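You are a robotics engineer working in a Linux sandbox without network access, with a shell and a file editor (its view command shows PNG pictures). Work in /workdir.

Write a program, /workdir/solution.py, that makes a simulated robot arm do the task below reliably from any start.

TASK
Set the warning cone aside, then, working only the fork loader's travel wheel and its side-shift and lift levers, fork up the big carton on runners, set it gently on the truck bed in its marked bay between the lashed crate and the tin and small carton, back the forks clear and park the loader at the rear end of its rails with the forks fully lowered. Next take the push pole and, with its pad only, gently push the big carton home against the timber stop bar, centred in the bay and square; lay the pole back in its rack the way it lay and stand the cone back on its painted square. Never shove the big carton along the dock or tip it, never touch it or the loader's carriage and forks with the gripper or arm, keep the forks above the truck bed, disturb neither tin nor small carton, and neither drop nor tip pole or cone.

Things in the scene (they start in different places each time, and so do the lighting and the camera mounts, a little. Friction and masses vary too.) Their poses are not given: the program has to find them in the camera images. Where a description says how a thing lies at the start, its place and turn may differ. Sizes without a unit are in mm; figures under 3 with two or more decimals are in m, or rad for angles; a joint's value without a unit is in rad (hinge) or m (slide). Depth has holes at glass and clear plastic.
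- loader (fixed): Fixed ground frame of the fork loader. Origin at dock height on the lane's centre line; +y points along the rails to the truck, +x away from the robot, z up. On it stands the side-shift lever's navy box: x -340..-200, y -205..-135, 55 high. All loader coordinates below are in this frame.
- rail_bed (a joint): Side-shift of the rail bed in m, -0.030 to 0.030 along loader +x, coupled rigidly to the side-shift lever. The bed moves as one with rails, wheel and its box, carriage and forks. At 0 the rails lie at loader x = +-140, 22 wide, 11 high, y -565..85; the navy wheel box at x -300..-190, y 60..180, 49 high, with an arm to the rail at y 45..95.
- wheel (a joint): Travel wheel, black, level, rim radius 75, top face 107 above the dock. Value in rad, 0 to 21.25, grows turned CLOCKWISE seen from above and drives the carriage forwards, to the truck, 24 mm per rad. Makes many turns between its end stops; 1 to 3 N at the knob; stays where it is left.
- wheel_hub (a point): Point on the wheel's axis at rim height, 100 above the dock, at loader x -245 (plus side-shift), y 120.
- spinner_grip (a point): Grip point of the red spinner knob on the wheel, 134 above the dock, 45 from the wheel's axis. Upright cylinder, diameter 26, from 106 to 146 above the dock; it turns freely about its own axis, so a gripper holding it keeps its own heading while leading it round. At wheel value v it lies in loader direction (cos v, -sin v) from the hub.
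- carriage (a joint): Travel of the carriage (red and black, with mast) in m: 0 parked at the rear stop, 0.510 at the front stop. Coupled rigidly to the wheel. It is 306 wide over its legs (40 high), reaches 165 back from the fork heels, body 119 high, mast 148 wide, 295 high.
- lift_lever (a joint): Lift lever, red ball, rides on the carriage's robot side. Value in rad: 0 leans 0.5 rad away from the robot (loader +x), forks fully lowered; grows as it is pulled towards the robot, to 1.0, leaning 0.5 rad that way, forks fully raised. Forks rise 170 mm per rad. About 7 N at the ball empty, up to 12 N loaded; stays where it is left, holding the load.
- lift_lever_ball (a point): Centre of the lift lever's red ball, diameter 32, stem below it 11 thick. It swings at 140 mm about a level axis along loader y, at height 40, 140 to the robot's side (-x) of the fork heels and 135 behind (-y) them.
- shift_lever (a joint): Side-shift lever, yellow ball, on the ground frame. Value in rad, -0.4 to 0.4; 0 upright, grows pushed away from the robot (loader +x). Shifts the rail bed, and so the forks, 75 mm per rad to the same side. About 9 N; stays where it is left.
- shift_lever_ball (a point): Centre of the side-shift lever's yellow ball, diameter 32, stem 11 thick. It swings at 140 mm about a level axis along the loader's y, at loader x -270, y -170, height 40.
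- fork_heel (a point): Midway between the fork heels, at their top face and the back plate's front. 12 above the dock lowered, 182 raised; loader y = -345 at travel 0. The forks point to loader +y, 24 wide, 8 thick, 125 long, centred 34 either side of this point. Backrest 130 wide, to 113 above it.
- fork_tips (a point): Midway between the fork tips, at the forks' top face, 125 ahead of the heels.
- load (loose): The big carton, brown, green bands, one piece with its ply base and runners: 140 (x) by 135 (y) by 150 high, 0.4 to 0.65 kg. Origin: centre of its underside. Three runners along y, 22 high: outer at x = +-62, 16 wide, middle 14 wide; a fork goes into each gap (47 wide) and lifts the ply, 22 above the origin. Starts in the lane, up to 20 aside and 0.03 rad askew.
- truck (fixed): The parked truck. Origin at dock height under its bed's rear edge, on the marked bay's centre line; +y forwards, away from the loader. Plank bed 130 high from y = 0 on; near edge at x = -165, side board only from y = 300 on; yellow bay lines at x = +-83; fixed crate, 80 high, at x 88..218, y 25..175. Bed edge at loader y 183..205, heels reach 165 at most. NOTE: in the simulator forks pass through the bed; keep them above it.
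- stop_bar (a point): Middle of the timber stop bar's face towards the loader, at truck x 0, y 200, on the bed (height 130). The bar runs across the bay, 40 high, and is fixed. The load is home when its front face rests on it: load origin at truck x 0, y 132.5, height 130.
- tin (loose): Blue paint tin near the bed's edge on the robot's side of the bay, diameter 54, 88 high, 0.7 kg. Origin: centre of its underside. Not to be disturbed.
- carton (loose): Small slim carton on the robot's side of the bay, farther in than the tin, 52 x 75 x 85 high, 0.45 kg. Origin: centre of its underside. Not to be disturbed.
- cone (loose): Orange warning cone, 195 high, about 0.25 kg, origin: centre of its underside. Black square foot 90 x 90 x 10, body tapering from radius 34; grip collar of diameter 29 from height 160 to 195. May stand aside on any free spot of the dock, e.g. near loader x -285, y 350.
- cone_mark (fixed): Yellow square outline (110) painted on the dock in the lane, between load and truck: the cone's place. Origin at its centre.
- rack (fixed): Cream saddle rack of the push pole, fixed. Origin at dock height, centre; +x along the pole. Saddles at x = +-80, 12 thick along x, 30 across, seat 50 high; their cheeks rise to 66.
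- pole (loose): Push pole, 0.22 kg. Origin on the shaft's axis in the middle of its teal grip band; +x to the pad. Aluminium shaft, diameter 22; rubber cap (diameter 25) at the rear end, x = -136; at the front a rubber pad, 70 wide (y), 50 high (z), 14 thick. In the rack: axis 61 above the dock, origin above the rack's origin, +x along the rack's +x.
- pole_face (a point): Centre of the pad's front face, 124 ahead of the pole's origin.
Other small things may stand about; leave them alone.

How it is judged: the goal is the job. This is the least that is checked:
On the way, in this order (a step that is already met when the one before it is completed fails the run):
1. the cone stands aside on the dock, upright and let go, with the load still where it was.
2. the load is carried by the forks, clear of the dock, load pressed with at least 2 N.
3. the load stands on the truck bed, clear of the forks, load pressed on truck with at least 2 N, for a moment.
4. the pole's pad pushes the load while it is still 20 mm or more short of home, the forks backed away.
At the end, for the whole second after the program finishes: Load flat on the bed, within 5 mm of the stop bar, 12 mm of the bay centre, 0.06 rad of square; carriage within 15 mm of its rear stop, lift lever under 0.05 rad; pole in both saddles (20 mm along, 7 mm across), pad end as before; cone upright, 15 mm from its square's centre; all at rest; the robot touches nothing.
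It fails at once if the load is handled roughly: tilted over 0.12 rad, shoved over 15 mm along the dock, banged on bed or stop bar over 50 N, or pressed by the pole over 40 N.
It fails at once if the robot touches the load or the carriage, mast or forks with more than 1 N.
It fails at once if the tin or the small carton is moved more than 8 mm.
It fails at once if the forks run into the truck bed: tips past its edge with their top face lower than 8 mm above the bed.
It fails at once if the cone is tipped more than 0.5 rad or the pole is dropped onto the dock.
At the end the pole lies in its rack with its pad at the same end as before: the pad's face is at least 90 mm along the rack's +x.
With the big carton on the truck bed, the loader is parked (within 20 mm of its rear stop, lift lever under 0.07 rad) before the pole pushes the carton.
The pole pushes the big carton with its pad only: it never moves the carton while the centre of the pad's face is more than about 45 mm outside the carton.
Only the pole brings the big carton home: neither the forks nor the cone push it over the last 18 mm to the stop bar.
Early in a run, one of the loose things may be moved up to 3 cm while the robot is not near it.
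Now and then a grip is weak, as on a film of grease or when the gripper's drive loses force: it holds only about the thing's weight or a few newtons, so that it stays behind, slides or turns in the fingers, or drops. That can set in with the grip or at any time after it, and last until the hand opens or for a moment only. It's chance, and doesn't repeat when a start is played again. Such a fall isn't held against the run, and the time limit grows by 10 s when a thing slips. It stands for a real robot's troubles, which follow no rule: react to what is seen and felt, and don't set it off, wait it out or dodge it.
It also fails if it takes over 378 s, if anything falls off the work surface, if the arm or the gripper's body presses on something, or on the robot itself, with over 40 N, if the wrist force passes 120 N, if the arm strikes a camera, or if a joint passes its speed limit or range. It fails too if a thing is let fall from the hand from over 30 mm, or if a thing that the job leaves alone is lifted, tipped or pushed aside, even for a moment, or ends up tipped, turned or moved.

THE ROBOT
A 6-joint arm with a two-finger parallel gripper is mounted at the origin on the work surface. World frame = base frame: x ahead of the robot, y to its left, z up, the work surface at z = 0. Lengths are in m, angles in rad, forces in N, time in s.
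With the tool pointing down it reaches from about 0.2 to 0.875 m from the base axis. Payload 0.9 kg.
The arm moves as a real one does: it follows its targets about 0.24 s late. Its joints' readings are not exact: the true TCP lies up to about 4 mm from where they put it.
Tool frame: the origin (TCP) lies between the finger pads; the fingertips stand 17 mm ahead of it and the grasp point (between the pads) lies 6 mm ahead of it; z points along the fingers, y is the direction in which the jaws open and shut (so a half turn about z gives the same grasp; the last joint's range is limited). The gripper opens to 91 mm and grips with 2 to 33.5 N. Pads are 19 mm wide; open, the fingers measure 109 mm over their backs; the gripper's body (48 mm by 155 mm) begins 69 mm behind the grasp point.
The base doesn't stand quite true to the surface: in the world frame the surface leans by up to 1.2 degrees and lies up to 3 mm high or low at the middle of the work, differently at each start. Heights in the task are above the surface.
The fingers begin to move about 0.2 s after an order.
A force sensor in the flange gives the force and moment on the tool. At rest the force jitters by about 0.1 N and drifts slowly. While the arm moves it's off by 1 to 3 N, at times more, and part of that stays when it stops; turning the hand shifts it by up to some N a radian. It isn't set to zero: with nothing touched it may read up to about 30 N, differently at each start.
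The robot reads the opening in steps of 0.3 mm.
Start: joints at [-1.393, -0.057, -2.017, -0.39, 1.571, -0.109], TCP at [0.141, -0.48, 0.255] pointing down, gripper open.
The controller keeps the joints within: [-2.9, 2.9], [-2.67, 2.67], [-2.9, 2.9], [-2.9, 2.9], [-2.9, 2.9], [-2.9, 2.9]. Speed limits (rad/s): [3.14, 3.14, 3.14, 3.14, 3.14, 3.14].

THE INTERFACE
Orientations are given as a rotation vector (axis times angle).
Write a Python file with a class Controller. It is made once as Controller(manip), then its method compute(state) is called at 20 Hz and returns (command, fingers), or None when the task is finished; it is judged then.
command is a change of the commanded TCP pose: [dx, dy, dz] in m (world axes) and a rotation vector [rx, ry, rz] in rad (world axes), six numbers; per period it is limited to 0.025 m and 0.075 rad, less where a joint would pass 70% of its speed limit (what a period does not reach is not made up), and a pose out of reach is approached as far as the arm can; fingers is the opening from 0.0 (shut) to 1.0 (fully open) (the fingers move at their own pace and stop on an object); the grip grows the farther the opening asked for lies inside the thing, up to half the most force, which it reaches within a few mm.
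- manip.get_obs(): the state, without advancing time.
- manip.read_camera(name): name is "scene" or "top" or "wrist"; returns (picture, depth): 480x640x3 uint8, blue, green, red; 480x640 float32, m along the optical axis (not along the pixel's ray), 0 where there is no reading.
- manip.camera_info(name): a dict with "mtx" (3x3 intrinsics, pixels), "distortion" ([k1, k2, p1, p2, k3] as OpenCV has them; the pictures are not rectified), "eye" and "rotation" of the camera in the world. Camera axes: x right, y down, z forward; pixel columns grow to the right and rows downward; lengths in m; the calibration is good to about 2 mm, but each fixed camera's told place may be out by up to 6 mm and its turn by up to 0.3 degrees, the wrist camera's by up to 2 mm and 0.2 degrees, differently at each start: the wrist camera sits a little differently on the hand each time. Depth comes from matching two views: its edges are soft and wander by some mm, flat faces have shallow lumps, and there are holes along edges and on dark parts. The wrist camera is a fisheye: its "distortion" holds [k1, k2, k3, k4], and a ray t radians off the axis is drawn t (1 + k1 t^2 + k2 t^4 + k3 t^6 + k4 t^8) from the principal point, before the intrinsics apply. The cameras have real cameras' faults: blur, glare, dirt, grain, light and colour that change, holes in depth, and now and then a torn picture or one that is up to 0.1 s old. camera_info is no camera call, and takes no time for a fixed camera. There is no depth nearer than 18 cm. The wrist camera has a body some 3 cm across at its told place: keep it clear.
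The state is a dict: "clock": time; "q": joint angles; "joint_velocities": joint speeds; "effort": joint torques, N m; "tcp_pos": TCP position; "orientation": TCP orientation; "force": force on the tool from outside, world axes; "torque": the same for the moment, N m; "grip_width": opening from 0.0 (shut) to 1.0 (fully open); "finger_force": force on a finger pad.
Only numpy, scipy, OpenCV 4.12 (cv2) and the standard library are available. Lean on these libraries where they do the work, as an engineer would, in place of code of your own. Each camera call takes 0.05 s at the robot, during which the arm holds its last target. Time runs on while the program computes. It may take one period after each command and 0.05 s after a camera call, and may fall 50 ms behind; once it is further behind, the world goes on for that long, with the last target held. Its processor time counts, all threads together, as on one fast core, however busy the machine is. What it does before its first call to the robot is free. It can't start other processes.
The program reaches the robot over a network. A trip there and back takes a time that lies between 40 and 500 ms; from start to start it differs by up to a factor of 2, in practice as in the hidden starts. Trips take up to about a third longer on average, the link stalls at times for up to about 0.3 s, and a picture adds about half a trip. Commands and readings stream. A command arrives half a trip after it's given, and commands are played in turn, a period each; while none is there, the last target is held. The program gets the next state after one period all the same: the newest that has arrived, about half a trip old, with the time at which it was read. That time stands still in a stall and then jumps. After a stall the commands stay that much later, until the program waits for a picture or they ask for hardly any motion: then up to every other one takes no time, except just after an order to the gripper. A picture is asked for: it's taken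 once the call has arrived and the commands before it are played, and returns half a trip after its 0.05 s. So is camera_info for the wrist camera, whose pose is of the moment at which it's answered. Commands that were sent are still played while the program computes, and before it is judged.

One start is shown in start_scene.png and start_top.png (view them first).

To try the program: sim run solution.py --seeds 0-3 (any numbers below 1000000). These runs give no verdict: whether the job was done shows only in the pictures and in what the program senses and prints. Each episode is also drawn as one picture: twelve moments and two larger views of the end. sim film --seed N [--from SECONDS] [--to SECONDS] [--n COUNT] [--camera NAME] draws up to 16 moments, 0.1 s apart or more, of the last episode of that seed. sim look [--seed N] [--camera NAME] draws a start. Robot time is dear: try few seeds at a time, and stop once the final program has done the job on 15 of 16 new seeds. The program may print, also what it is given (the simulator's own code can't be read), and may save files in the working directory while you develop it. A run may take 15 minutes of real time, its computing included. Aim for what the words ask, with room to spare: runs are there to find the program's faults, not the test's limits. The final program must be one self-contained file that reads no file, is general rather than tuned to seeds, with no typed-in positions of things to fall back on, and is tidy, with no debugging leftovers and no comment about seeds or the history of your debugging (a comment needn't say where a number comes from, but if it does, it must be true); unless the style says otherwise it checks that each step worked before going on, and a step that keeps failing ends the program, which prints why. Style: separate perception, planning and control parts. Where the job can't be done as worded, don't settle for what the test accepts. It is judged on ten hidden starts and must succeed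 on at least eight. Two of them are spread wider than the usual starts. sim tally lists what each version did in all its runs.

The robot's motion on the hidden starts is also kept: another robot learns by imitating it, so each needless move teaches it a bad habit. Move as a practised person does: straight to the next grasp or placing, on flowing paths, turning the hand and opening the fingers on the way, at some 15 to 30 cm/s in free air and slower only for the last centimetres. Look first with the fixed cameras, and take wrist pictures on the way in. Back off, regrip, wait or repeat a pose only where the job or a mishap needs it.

```bash
cd /workdir; ls -la; sim --help; nproc; python3 -V
```

View /workdir/start_scene.png

View /workdir/start_top.png

```text
total 688
drwxr-xr-x  3 agent agent   4096 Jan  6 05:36 .
drwxr-xr-x 23 root  root    4096 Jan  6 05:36 ..
drwxr-xr-x  2 agent agent   4096 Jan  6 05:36 pics
-rw-r--r--  1 agent agent 369739 Jan  1  1970 start_scene.png
-rw-r--r--  1 agent agent 319364 Jan  1  1970 start_top.png
usage: sim [-h] {run,look,film,tally} ...

positional arguments:
  {run,look,film,tally}

options:
  -h, --help            show this help message and exit
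4
Python 3.13.15
```

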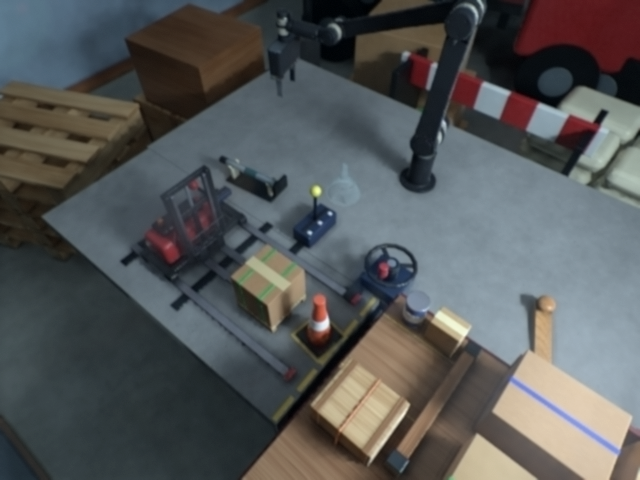

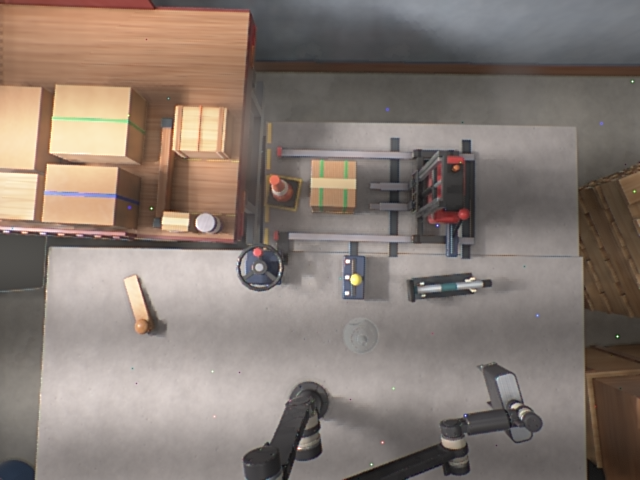

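```bash
cd /workdir; for c in run look film tally; do sim $c --help; done; sim tally; ls pics; python3 -c "import cv2,scipy,numpy;print(cv2.__version__,scipy.__version__,numpy.__version__)"; pip list 2>/dev/null
```

```text
usage: sim run [-h] [--seeds SEEDS] [--film] program

positional arguments:
  program

options:
  -h, --help     show this help message and exit
  --seeds SEEDS
  --film
usage: sim look [-h] [--seed SEED] [--camera CAMERA]

options:
  -h, --help       show this help message and exit
  --seed SEED
  --camera CAMERA
usage: sim film [-h] [--seed SEED] [--from START] [--to STOP] [--n N]
                [--camera CAMERA]

options:
  -h, --help       show this help message and exit
  --seed SEED
  --from START
  --to STOP
  --n N
  --camera CAMERA
usage: sim tally [-h] [program]

positional arguments:
  program

options:
  -h, --help  show this help message and exit
no runs yet
4.12.0 1.16.1 2.3.5
```

```bash
cd /workdir; mkdir -p data dev; cat > dev/cap.py <<'E'
import numpy as np, pickle, time, os
class Controller:
    def __init__(s, m):
        s.m=m
    def compute(s, st):
        d={'st':st}
        for c in ('scene','top','wrist'):
            d[c]=[s.m.read_camera(c) for _ in range(3 if c!='wrist' else 1)]
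            d[c+'_info']=s.m.camera_info(c)
            print(c,d[c+'_info'], s.m.get_obs()['clock'])
        print(st)
        pickle.dump(d,open('/workdir/data/cap_%d.pkl'%time.time_ns(),'wb'))
        return None
E
time sim run dev/cap.py --seeds 0-1; ls -la data pics
```

```text
seed 0: ran (4.03 s)
  peaks (forces smoothed over 0.04 s; joint_speed as a share of its limit): {'wrist_N': 0.01, 'joint_speed': 0.0}
  printed:
    scene {'mtx': array([[436.02666667,   0.        , 319.5       ],
           [  0.        , 436.02666667, 239.5       ],
           [  0.        ,   0.        ,   1.        ]]), 'distortion': array([-0.05,  0.06,  0.  ,  0.  ,  0.  ]), 'eye': array([1.08472422, 0.42991905, 1.09976189]), 'rotation': array([-1.13408796, -2.49028364,  0.8303419 ])} 0.975
    top {'mtx': array([[391.97,   0.  , 324.31],
           [  0.  , 391.51, 243.04],
           [  0.  ,   0.  ,   1.  ]]), 'distortion': array([-5.293e-02,  5.821e-02,  7.000e-05,  2.400e-04, -1.911e-02]), 'eye': array([ 0.4498926 , -0.07098128,  1.28134504]), 'rotation': array([-2.175995  ,  2.19270066, -0.06102017])} 2.05
    wrist {'mtx': array([[248.5  ,   0.   , 316.248],
           [  0.   , 248.508, 242.588],
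           [  0.   ,   0.   ,   1.   ]]), 'distortion': array([-0.02451, -0.00063,  0.00284, -0.00151]), 'eye': array([ 0.14549643, -0.54822081,  0.38556225]), 'rotation': array([ 0.44121677, -3.04897948, -0.39889086])} 2.6333
    {'clock': 0.0, 'q': array([-1.3918876 , -0.05709866, -2.02000358, -0.38685884,  1.57228263,
           -0.10920535]), 'joint_velocities': array([ 0.00038966, -0.0003535 , -0.00068603, -0.00062994, -0.00067214,
           -0.00016218]), 'effort': array([-2.25123552e-02, -1.00088233e+01,  9.44362094e+00, -1.98463042e+00,
           -8.19389273e-04,  4.00292247e-03]), 'tcp_pos': array([ 0.14211556, -0.47791243,  0.25373431]), 'orientation': array([-2.51359353,  1.87673317,  0.00443173]), 'force': array([  4.08657975,   7.63284695, -12.77088477]), 'torque': array([ 0.25850691, -0.01554097,  0.07395656]), 'finger_force': 0.0, 'grip_width': 0.9989032682605836}
seed 1: ran (2.96 s)
  peaks (forces smoothed over 0.04 s; joint_speed as a share of its limit): {'wrist_N': 0.13, 'joint_speed': 0.0}
  printed:
    scene {'mtx': array([[436.02666667,   0.        , 319.5       ],
           [  0.        , 436.02666667, 239.5       ],
           [  0.        ,   0.        ,   1.        ]]), 'distortion': array([-0.05,  0.06,  0.  ,  0.  ,  0.  ]), 'eye': array([1.10448357, 0.42186631, 1.04327347]), 'rotation': array([-1.1652691 , -2.44832177,  0.84889471])} 0.5333
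    top {'mtx': array([[391.97,   0.  , 324.31],
           [  0.  , 391.51, 243.04],
           [  0.  ,   0.  ,   1.  ]]), 'distortion': array([-5.293e-02,  5.821e-02,  7.000e-05,  2.400e-04, -1.911e-02]), 'eye': array([ 0.4534888, -0.044718 ,  1.3009705]), 'rotation': array([-2.16951895,  2.21379081, -0.06358929])} 1.2417
    wrist {'mtx': array([[248.5  ,   0.   , 316.248],
           [  0.   , 248.508, 242.588],
           [  0.   ,   0.   ,   1.   ]]), 'distortion': array([-0.02451, -0.00063,  0.00284, -0.00151]), 'eye': array([ 0.143773  , -0.54905054,  0.38436435]), 'rotation': array([ 0.43532069, -3.04512294, -0.4015496 ])} 1.575
    {'clock': 0.0, 'q': array([-1.39455241, -0.05489111, -2.0200179 , -0.38686073,  1.56766203,
           -0.10897285]), 'joint_velocities': array([-0.00015496,  0.00023354, -0.00092024,  0.00018127,  0.00081329,
            0.00075398]), 'effort': array([ 1.65909926e-01, -8.38613844e+00,  9.40549003e+00, -1.96911085e+00,
            6.40251178e-02,  9.32573025e-03]), 'tcp_pos': array([ 0.13994066, -0.47854812,  0.25263383]), 'orientation': array([-2.51235661,  1.88145364,  0.01192268]), 'force': array([ 1.075446 , -7.4345845, -3.2974075]), 'torque': array([ 0.02125593, -0.00291898,  0.02122819]), 'finger_force': 0.0, 'grip_width': 0.9989032682605836}
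2 run
data:
total 29416
drwxr-xr-x 2 agent agent     4096 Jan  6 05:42 .
drwxr-xr-x 5 agent agent     4096 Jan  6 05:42 ..
-rw-r--r-- 1 agent agent 15055231 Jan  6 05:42 cap_1799214138522074463.pkl
-rw-r--r-- 1 agent agent 15055231 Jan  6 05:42 cap_1799214139024268963.pkl

pics:
total 8
drwxr-xr-x 2 agent agent 4096 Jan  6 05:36 .
drwxr-xr-x 5 agent agent 4096 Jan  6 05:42 ..

real	0m6.561s
user	0m0.009s
sys	0m0.019s
```

```bash
cd /workdir; i=0; for f in data/cap_1*.pkl; do mv $f data/s$i.pkl; i=$((i+1)); done; ls data; for s in 2 3 4 5 6 7 8 9; do sim run dev/cap.py --seeds $s | head -1; mv data/cap_*.pkl data/s$s.pkl; done
cat > dev/view.py <<'E'
import pickle,cv2,numpy as np
for cam in('top','scene'):
    ims=[pickle.load(open(f'data/s{i}.pkl','rb'))[cam][0][0] for i in range(9)]
    cv2.imwrite(f'pics/all_{cam}.png',np.vstack([np.hstack(ims[i*3:i*3+3]) for i in range(3)]))
E
python3 dev/view.py
```

View /workdir/pics/all_top.png

View /workdir/pics/all_scene.png

```text
s0.pkl
s1.pkl
seed 2: ran (3.43 s)
seed 3: ran (3.49 s)
seed 4: ran (3.29 s)
seed 5: ran (3.68 s)
seed 6: ran (3.23 s)
seed 7: ran (3.47 s)
seed 8: ran (3.89 s)
seed 9: ran (3.33 s)
```

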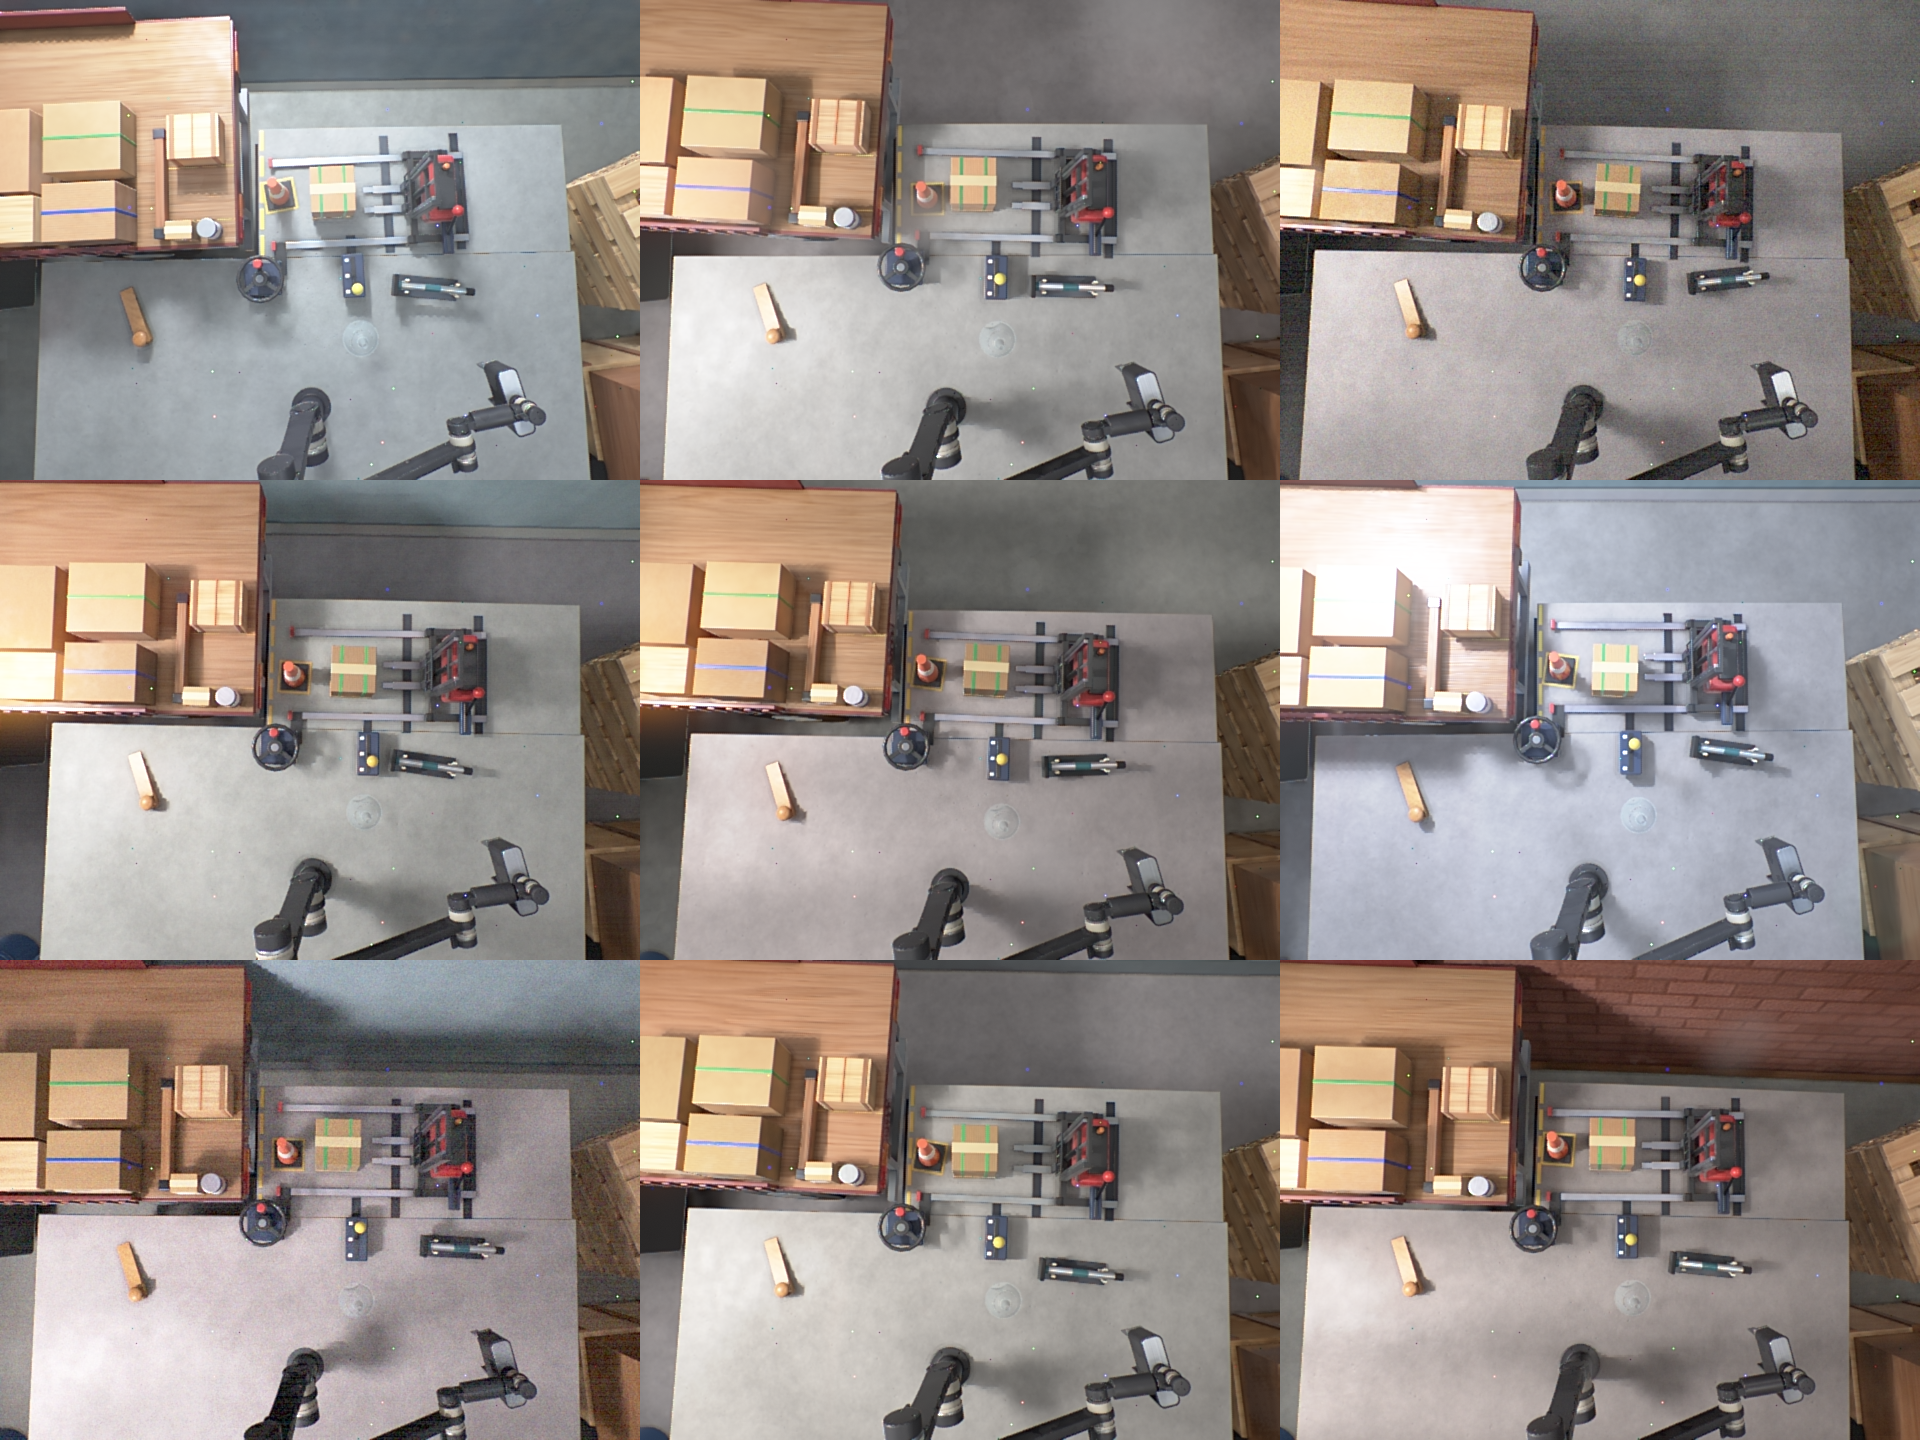

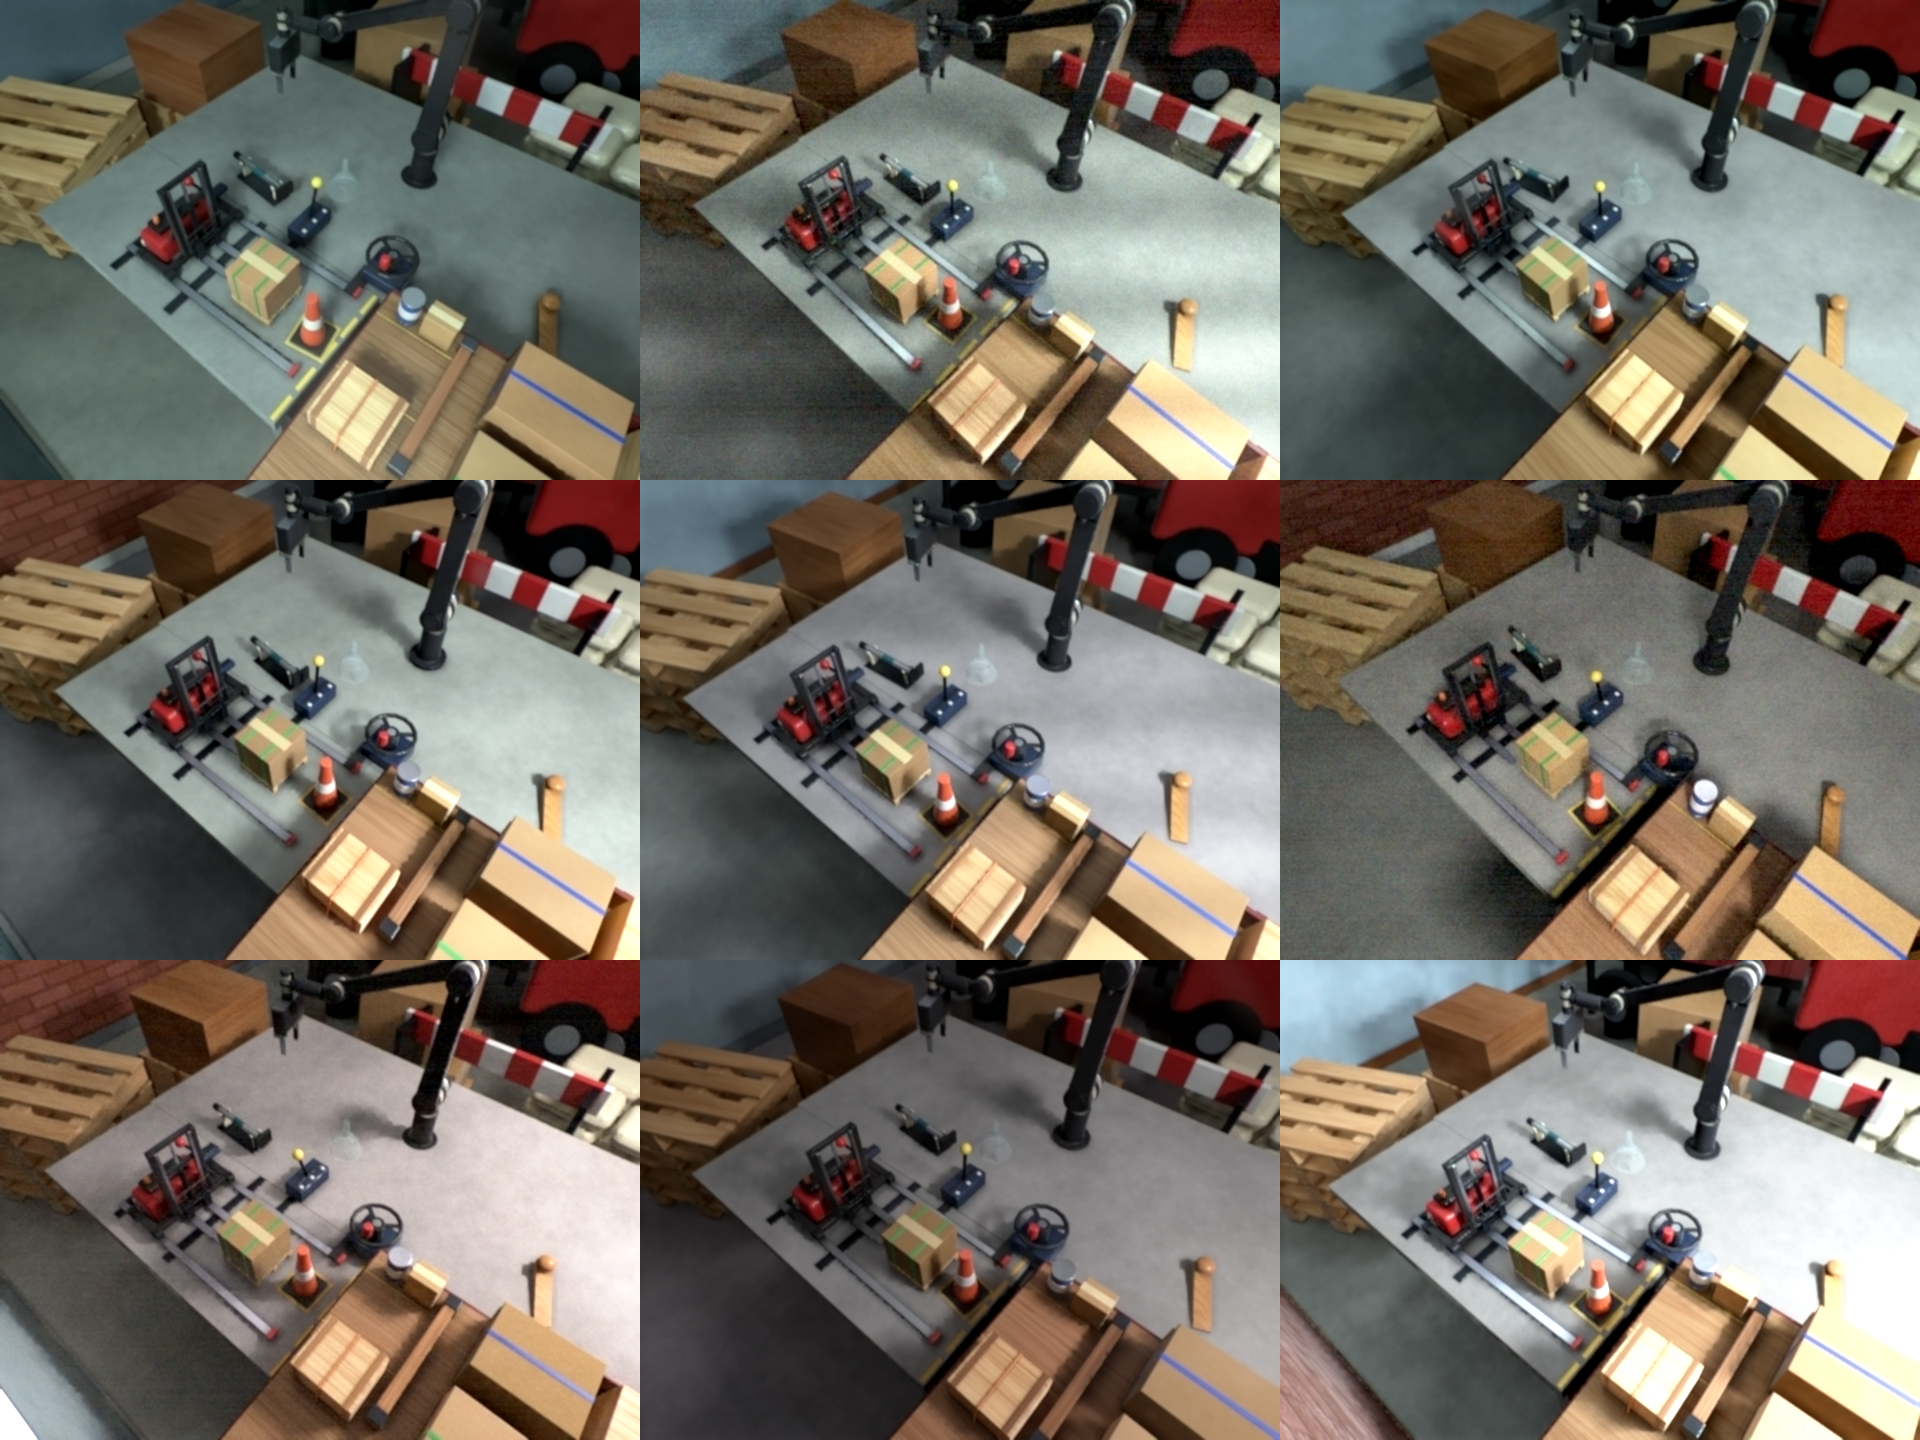

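```bash
cd /workdir; cat > dev/lib.py <<'E'
import pickle,cv2,numpy as np
from scipy.spatial.transform import Rotation as R
def load(i): return pickle.load(open(f'/workdir/data/s{i}.pkl','rb'))
def rays(info):
    u,v=np.meshgrid(np.arange(640.),np.arange(480.))
    p=np.stack([u,v],-1).reshape(-1,1,2)
    if len(info['distortion'])==4: n=cv2.fisheye.undistortPoints(p,info['mtx'],info['distortion'])
    else: n=cv2.undistortPoints(p,info['mtx'],info['distortion'])
    return np.concatenate([n.reshape(480,640,2),np.ones((480,640,1))],-1)
def cloud(dep,info):
    return (rays(info)*dep[...,None])@R.from_rotvec(info['rotation']).as_matrix().T+info['eye']
def plane(P,ok):
    m=ok&(abs(P[...,2])<.03)&(P[...,0]>0.1)&(P[...,0]<.85)&(abs(P[...,1])<.7)
    p=P[m]
    for t in(.03,.01,.005,.004):
        c=np.linalg.lstsq(np.c_[p[:,:2],np.ones(len(p))],p[:,2],rcond=None)[0]
        r=p[:,2]-np.c_[p[:,:2],np.ones(len(p))]@c; 
        if t==.005: sd=r.std()
        p=p[abs(r)<t]
    return c,sd
E
cat > dev/v2.py <<'E'
from lib import *
for i in range(10):
    d=load(i)
    for cam in('top','scene'):
        dep=d[cam][0][1];P=cloud(dep,d[cam+'_info']);print(i,cam,*[np.round(x,4) for x in plane(P,dep>0)], d[cam+'_info']['eye'].round(3), np.std((dep-d[cam][1][1])[260:300,180:230]))
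d=load(2);out=[]
for cam,sl in(('top',np.s_[80:340,140:520]),('scene',np.s_[140:400+80,100:480])):
    im,dep=d[cam][0];P=cloud(dep,d[cam+'_info']);c,_=plane(P,dep>0)
    h=P[...,2]-P[...,0]*c[0]-P[...,1]*c[1]-c[2]
    v=cv2.applyColorMap(np.clip((h+.01)/.25*255,0,255).astype('u1'),cv2.COLORMAP_TURBO);v[dep==0]=0
    out.append(cv2.resize(np.hstack([im[sl],v[sl]]),None,fx=2.5,fy=2.5,interpolation=cv2.INTER_NEAREST))
cv2.imwrite('pics/a.png',np.vstack(out))
E
python3 dev/v2.py
```

View /workdir/pics/a.png

```text
0 top [-0.0163  0.0039  0.0086] 0.0033 [ 0.453 -0.045  1.301] 0.1679811
0 scene [-0.0137  0.0014  0.0022] 0.0035 [1.104 0.422 1.043] 0.15176737
1 top [0.0003 0.0125 0.0087] 0.0033 [ 0.45  -0.071  1.281] 0.116913766
1 scene [-0.0029  0.014   0.0123] 0.0035 [1.085 0.43  1.1  ] 0.15968962
2 top [0.0087 0.014  0.0015] 0.0034 [ 0.439 -0.047  1.304] 0.12854822
2 scene [ 0.006   0.0184 -0.0092] 0.0036 [1.1   0.433 1.086] 0.23214139
3 top [ 0.0211  0.0024 -0.0098] 0.0034 [ 0.431 -0.053  1.302] 0.10917132
3 scene [ 0.0231  0.0037 -0.0139] 0.0035 [1.081 0.427 1.091] 0.14343116
4 top [-0.0113 -0.0037  0.0047] 0.0034 [ 0.448 -0.055  1.307] 0.10566629
4 scene [-0.0127 -0.0024  0.0129] 0.0035 [1.113 0.462 1.073] 0.27986425
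5 top [ 0.0011  0.0177 -0.0064] 0.0033 [ 0.442 -0.056  1.29 ] 0.10360479
5 scene [-0.0013  0.0155  0.0045] 0.0033 [1.091 0.411 1.085] 0.24426517
6 top [-0.0119 -0.0011  0.0083] 0.0033 [ 0.488 -0.065  1.296] 0.1118704
6 scene [-0.0114  0.0033  0.0112] 0.0033 [1.101 0.433 1.08 ] 0.24530628
7 top [ 0.0149  0.0155 -0.0093] 0.0034 [ 0.417 -0.076  1.284] 0.099784926
7 scene [ 0.0079  0.0172 -0.0041] 0.0034 [1.069 0.408 1.067] 0.27574545
8 top [-0.0055 -0.0016  0.0054] 0.0034 [ 0.473 -0.036  1.296] 0.13238218
8 scene [-0.0022 -0.0054  0.0039] 0.0035 [1.125 0.443 1.047] 0.30841878
9 top [-0.0114 -0.0076  0.0083] 0.0033 [ 0.46  -0.038  1.305] 0.15261398
9 scene [-0.0106 -0.0038  0.0017] 0.0036 [1.106 0.457 1.052] 0.15667541
```

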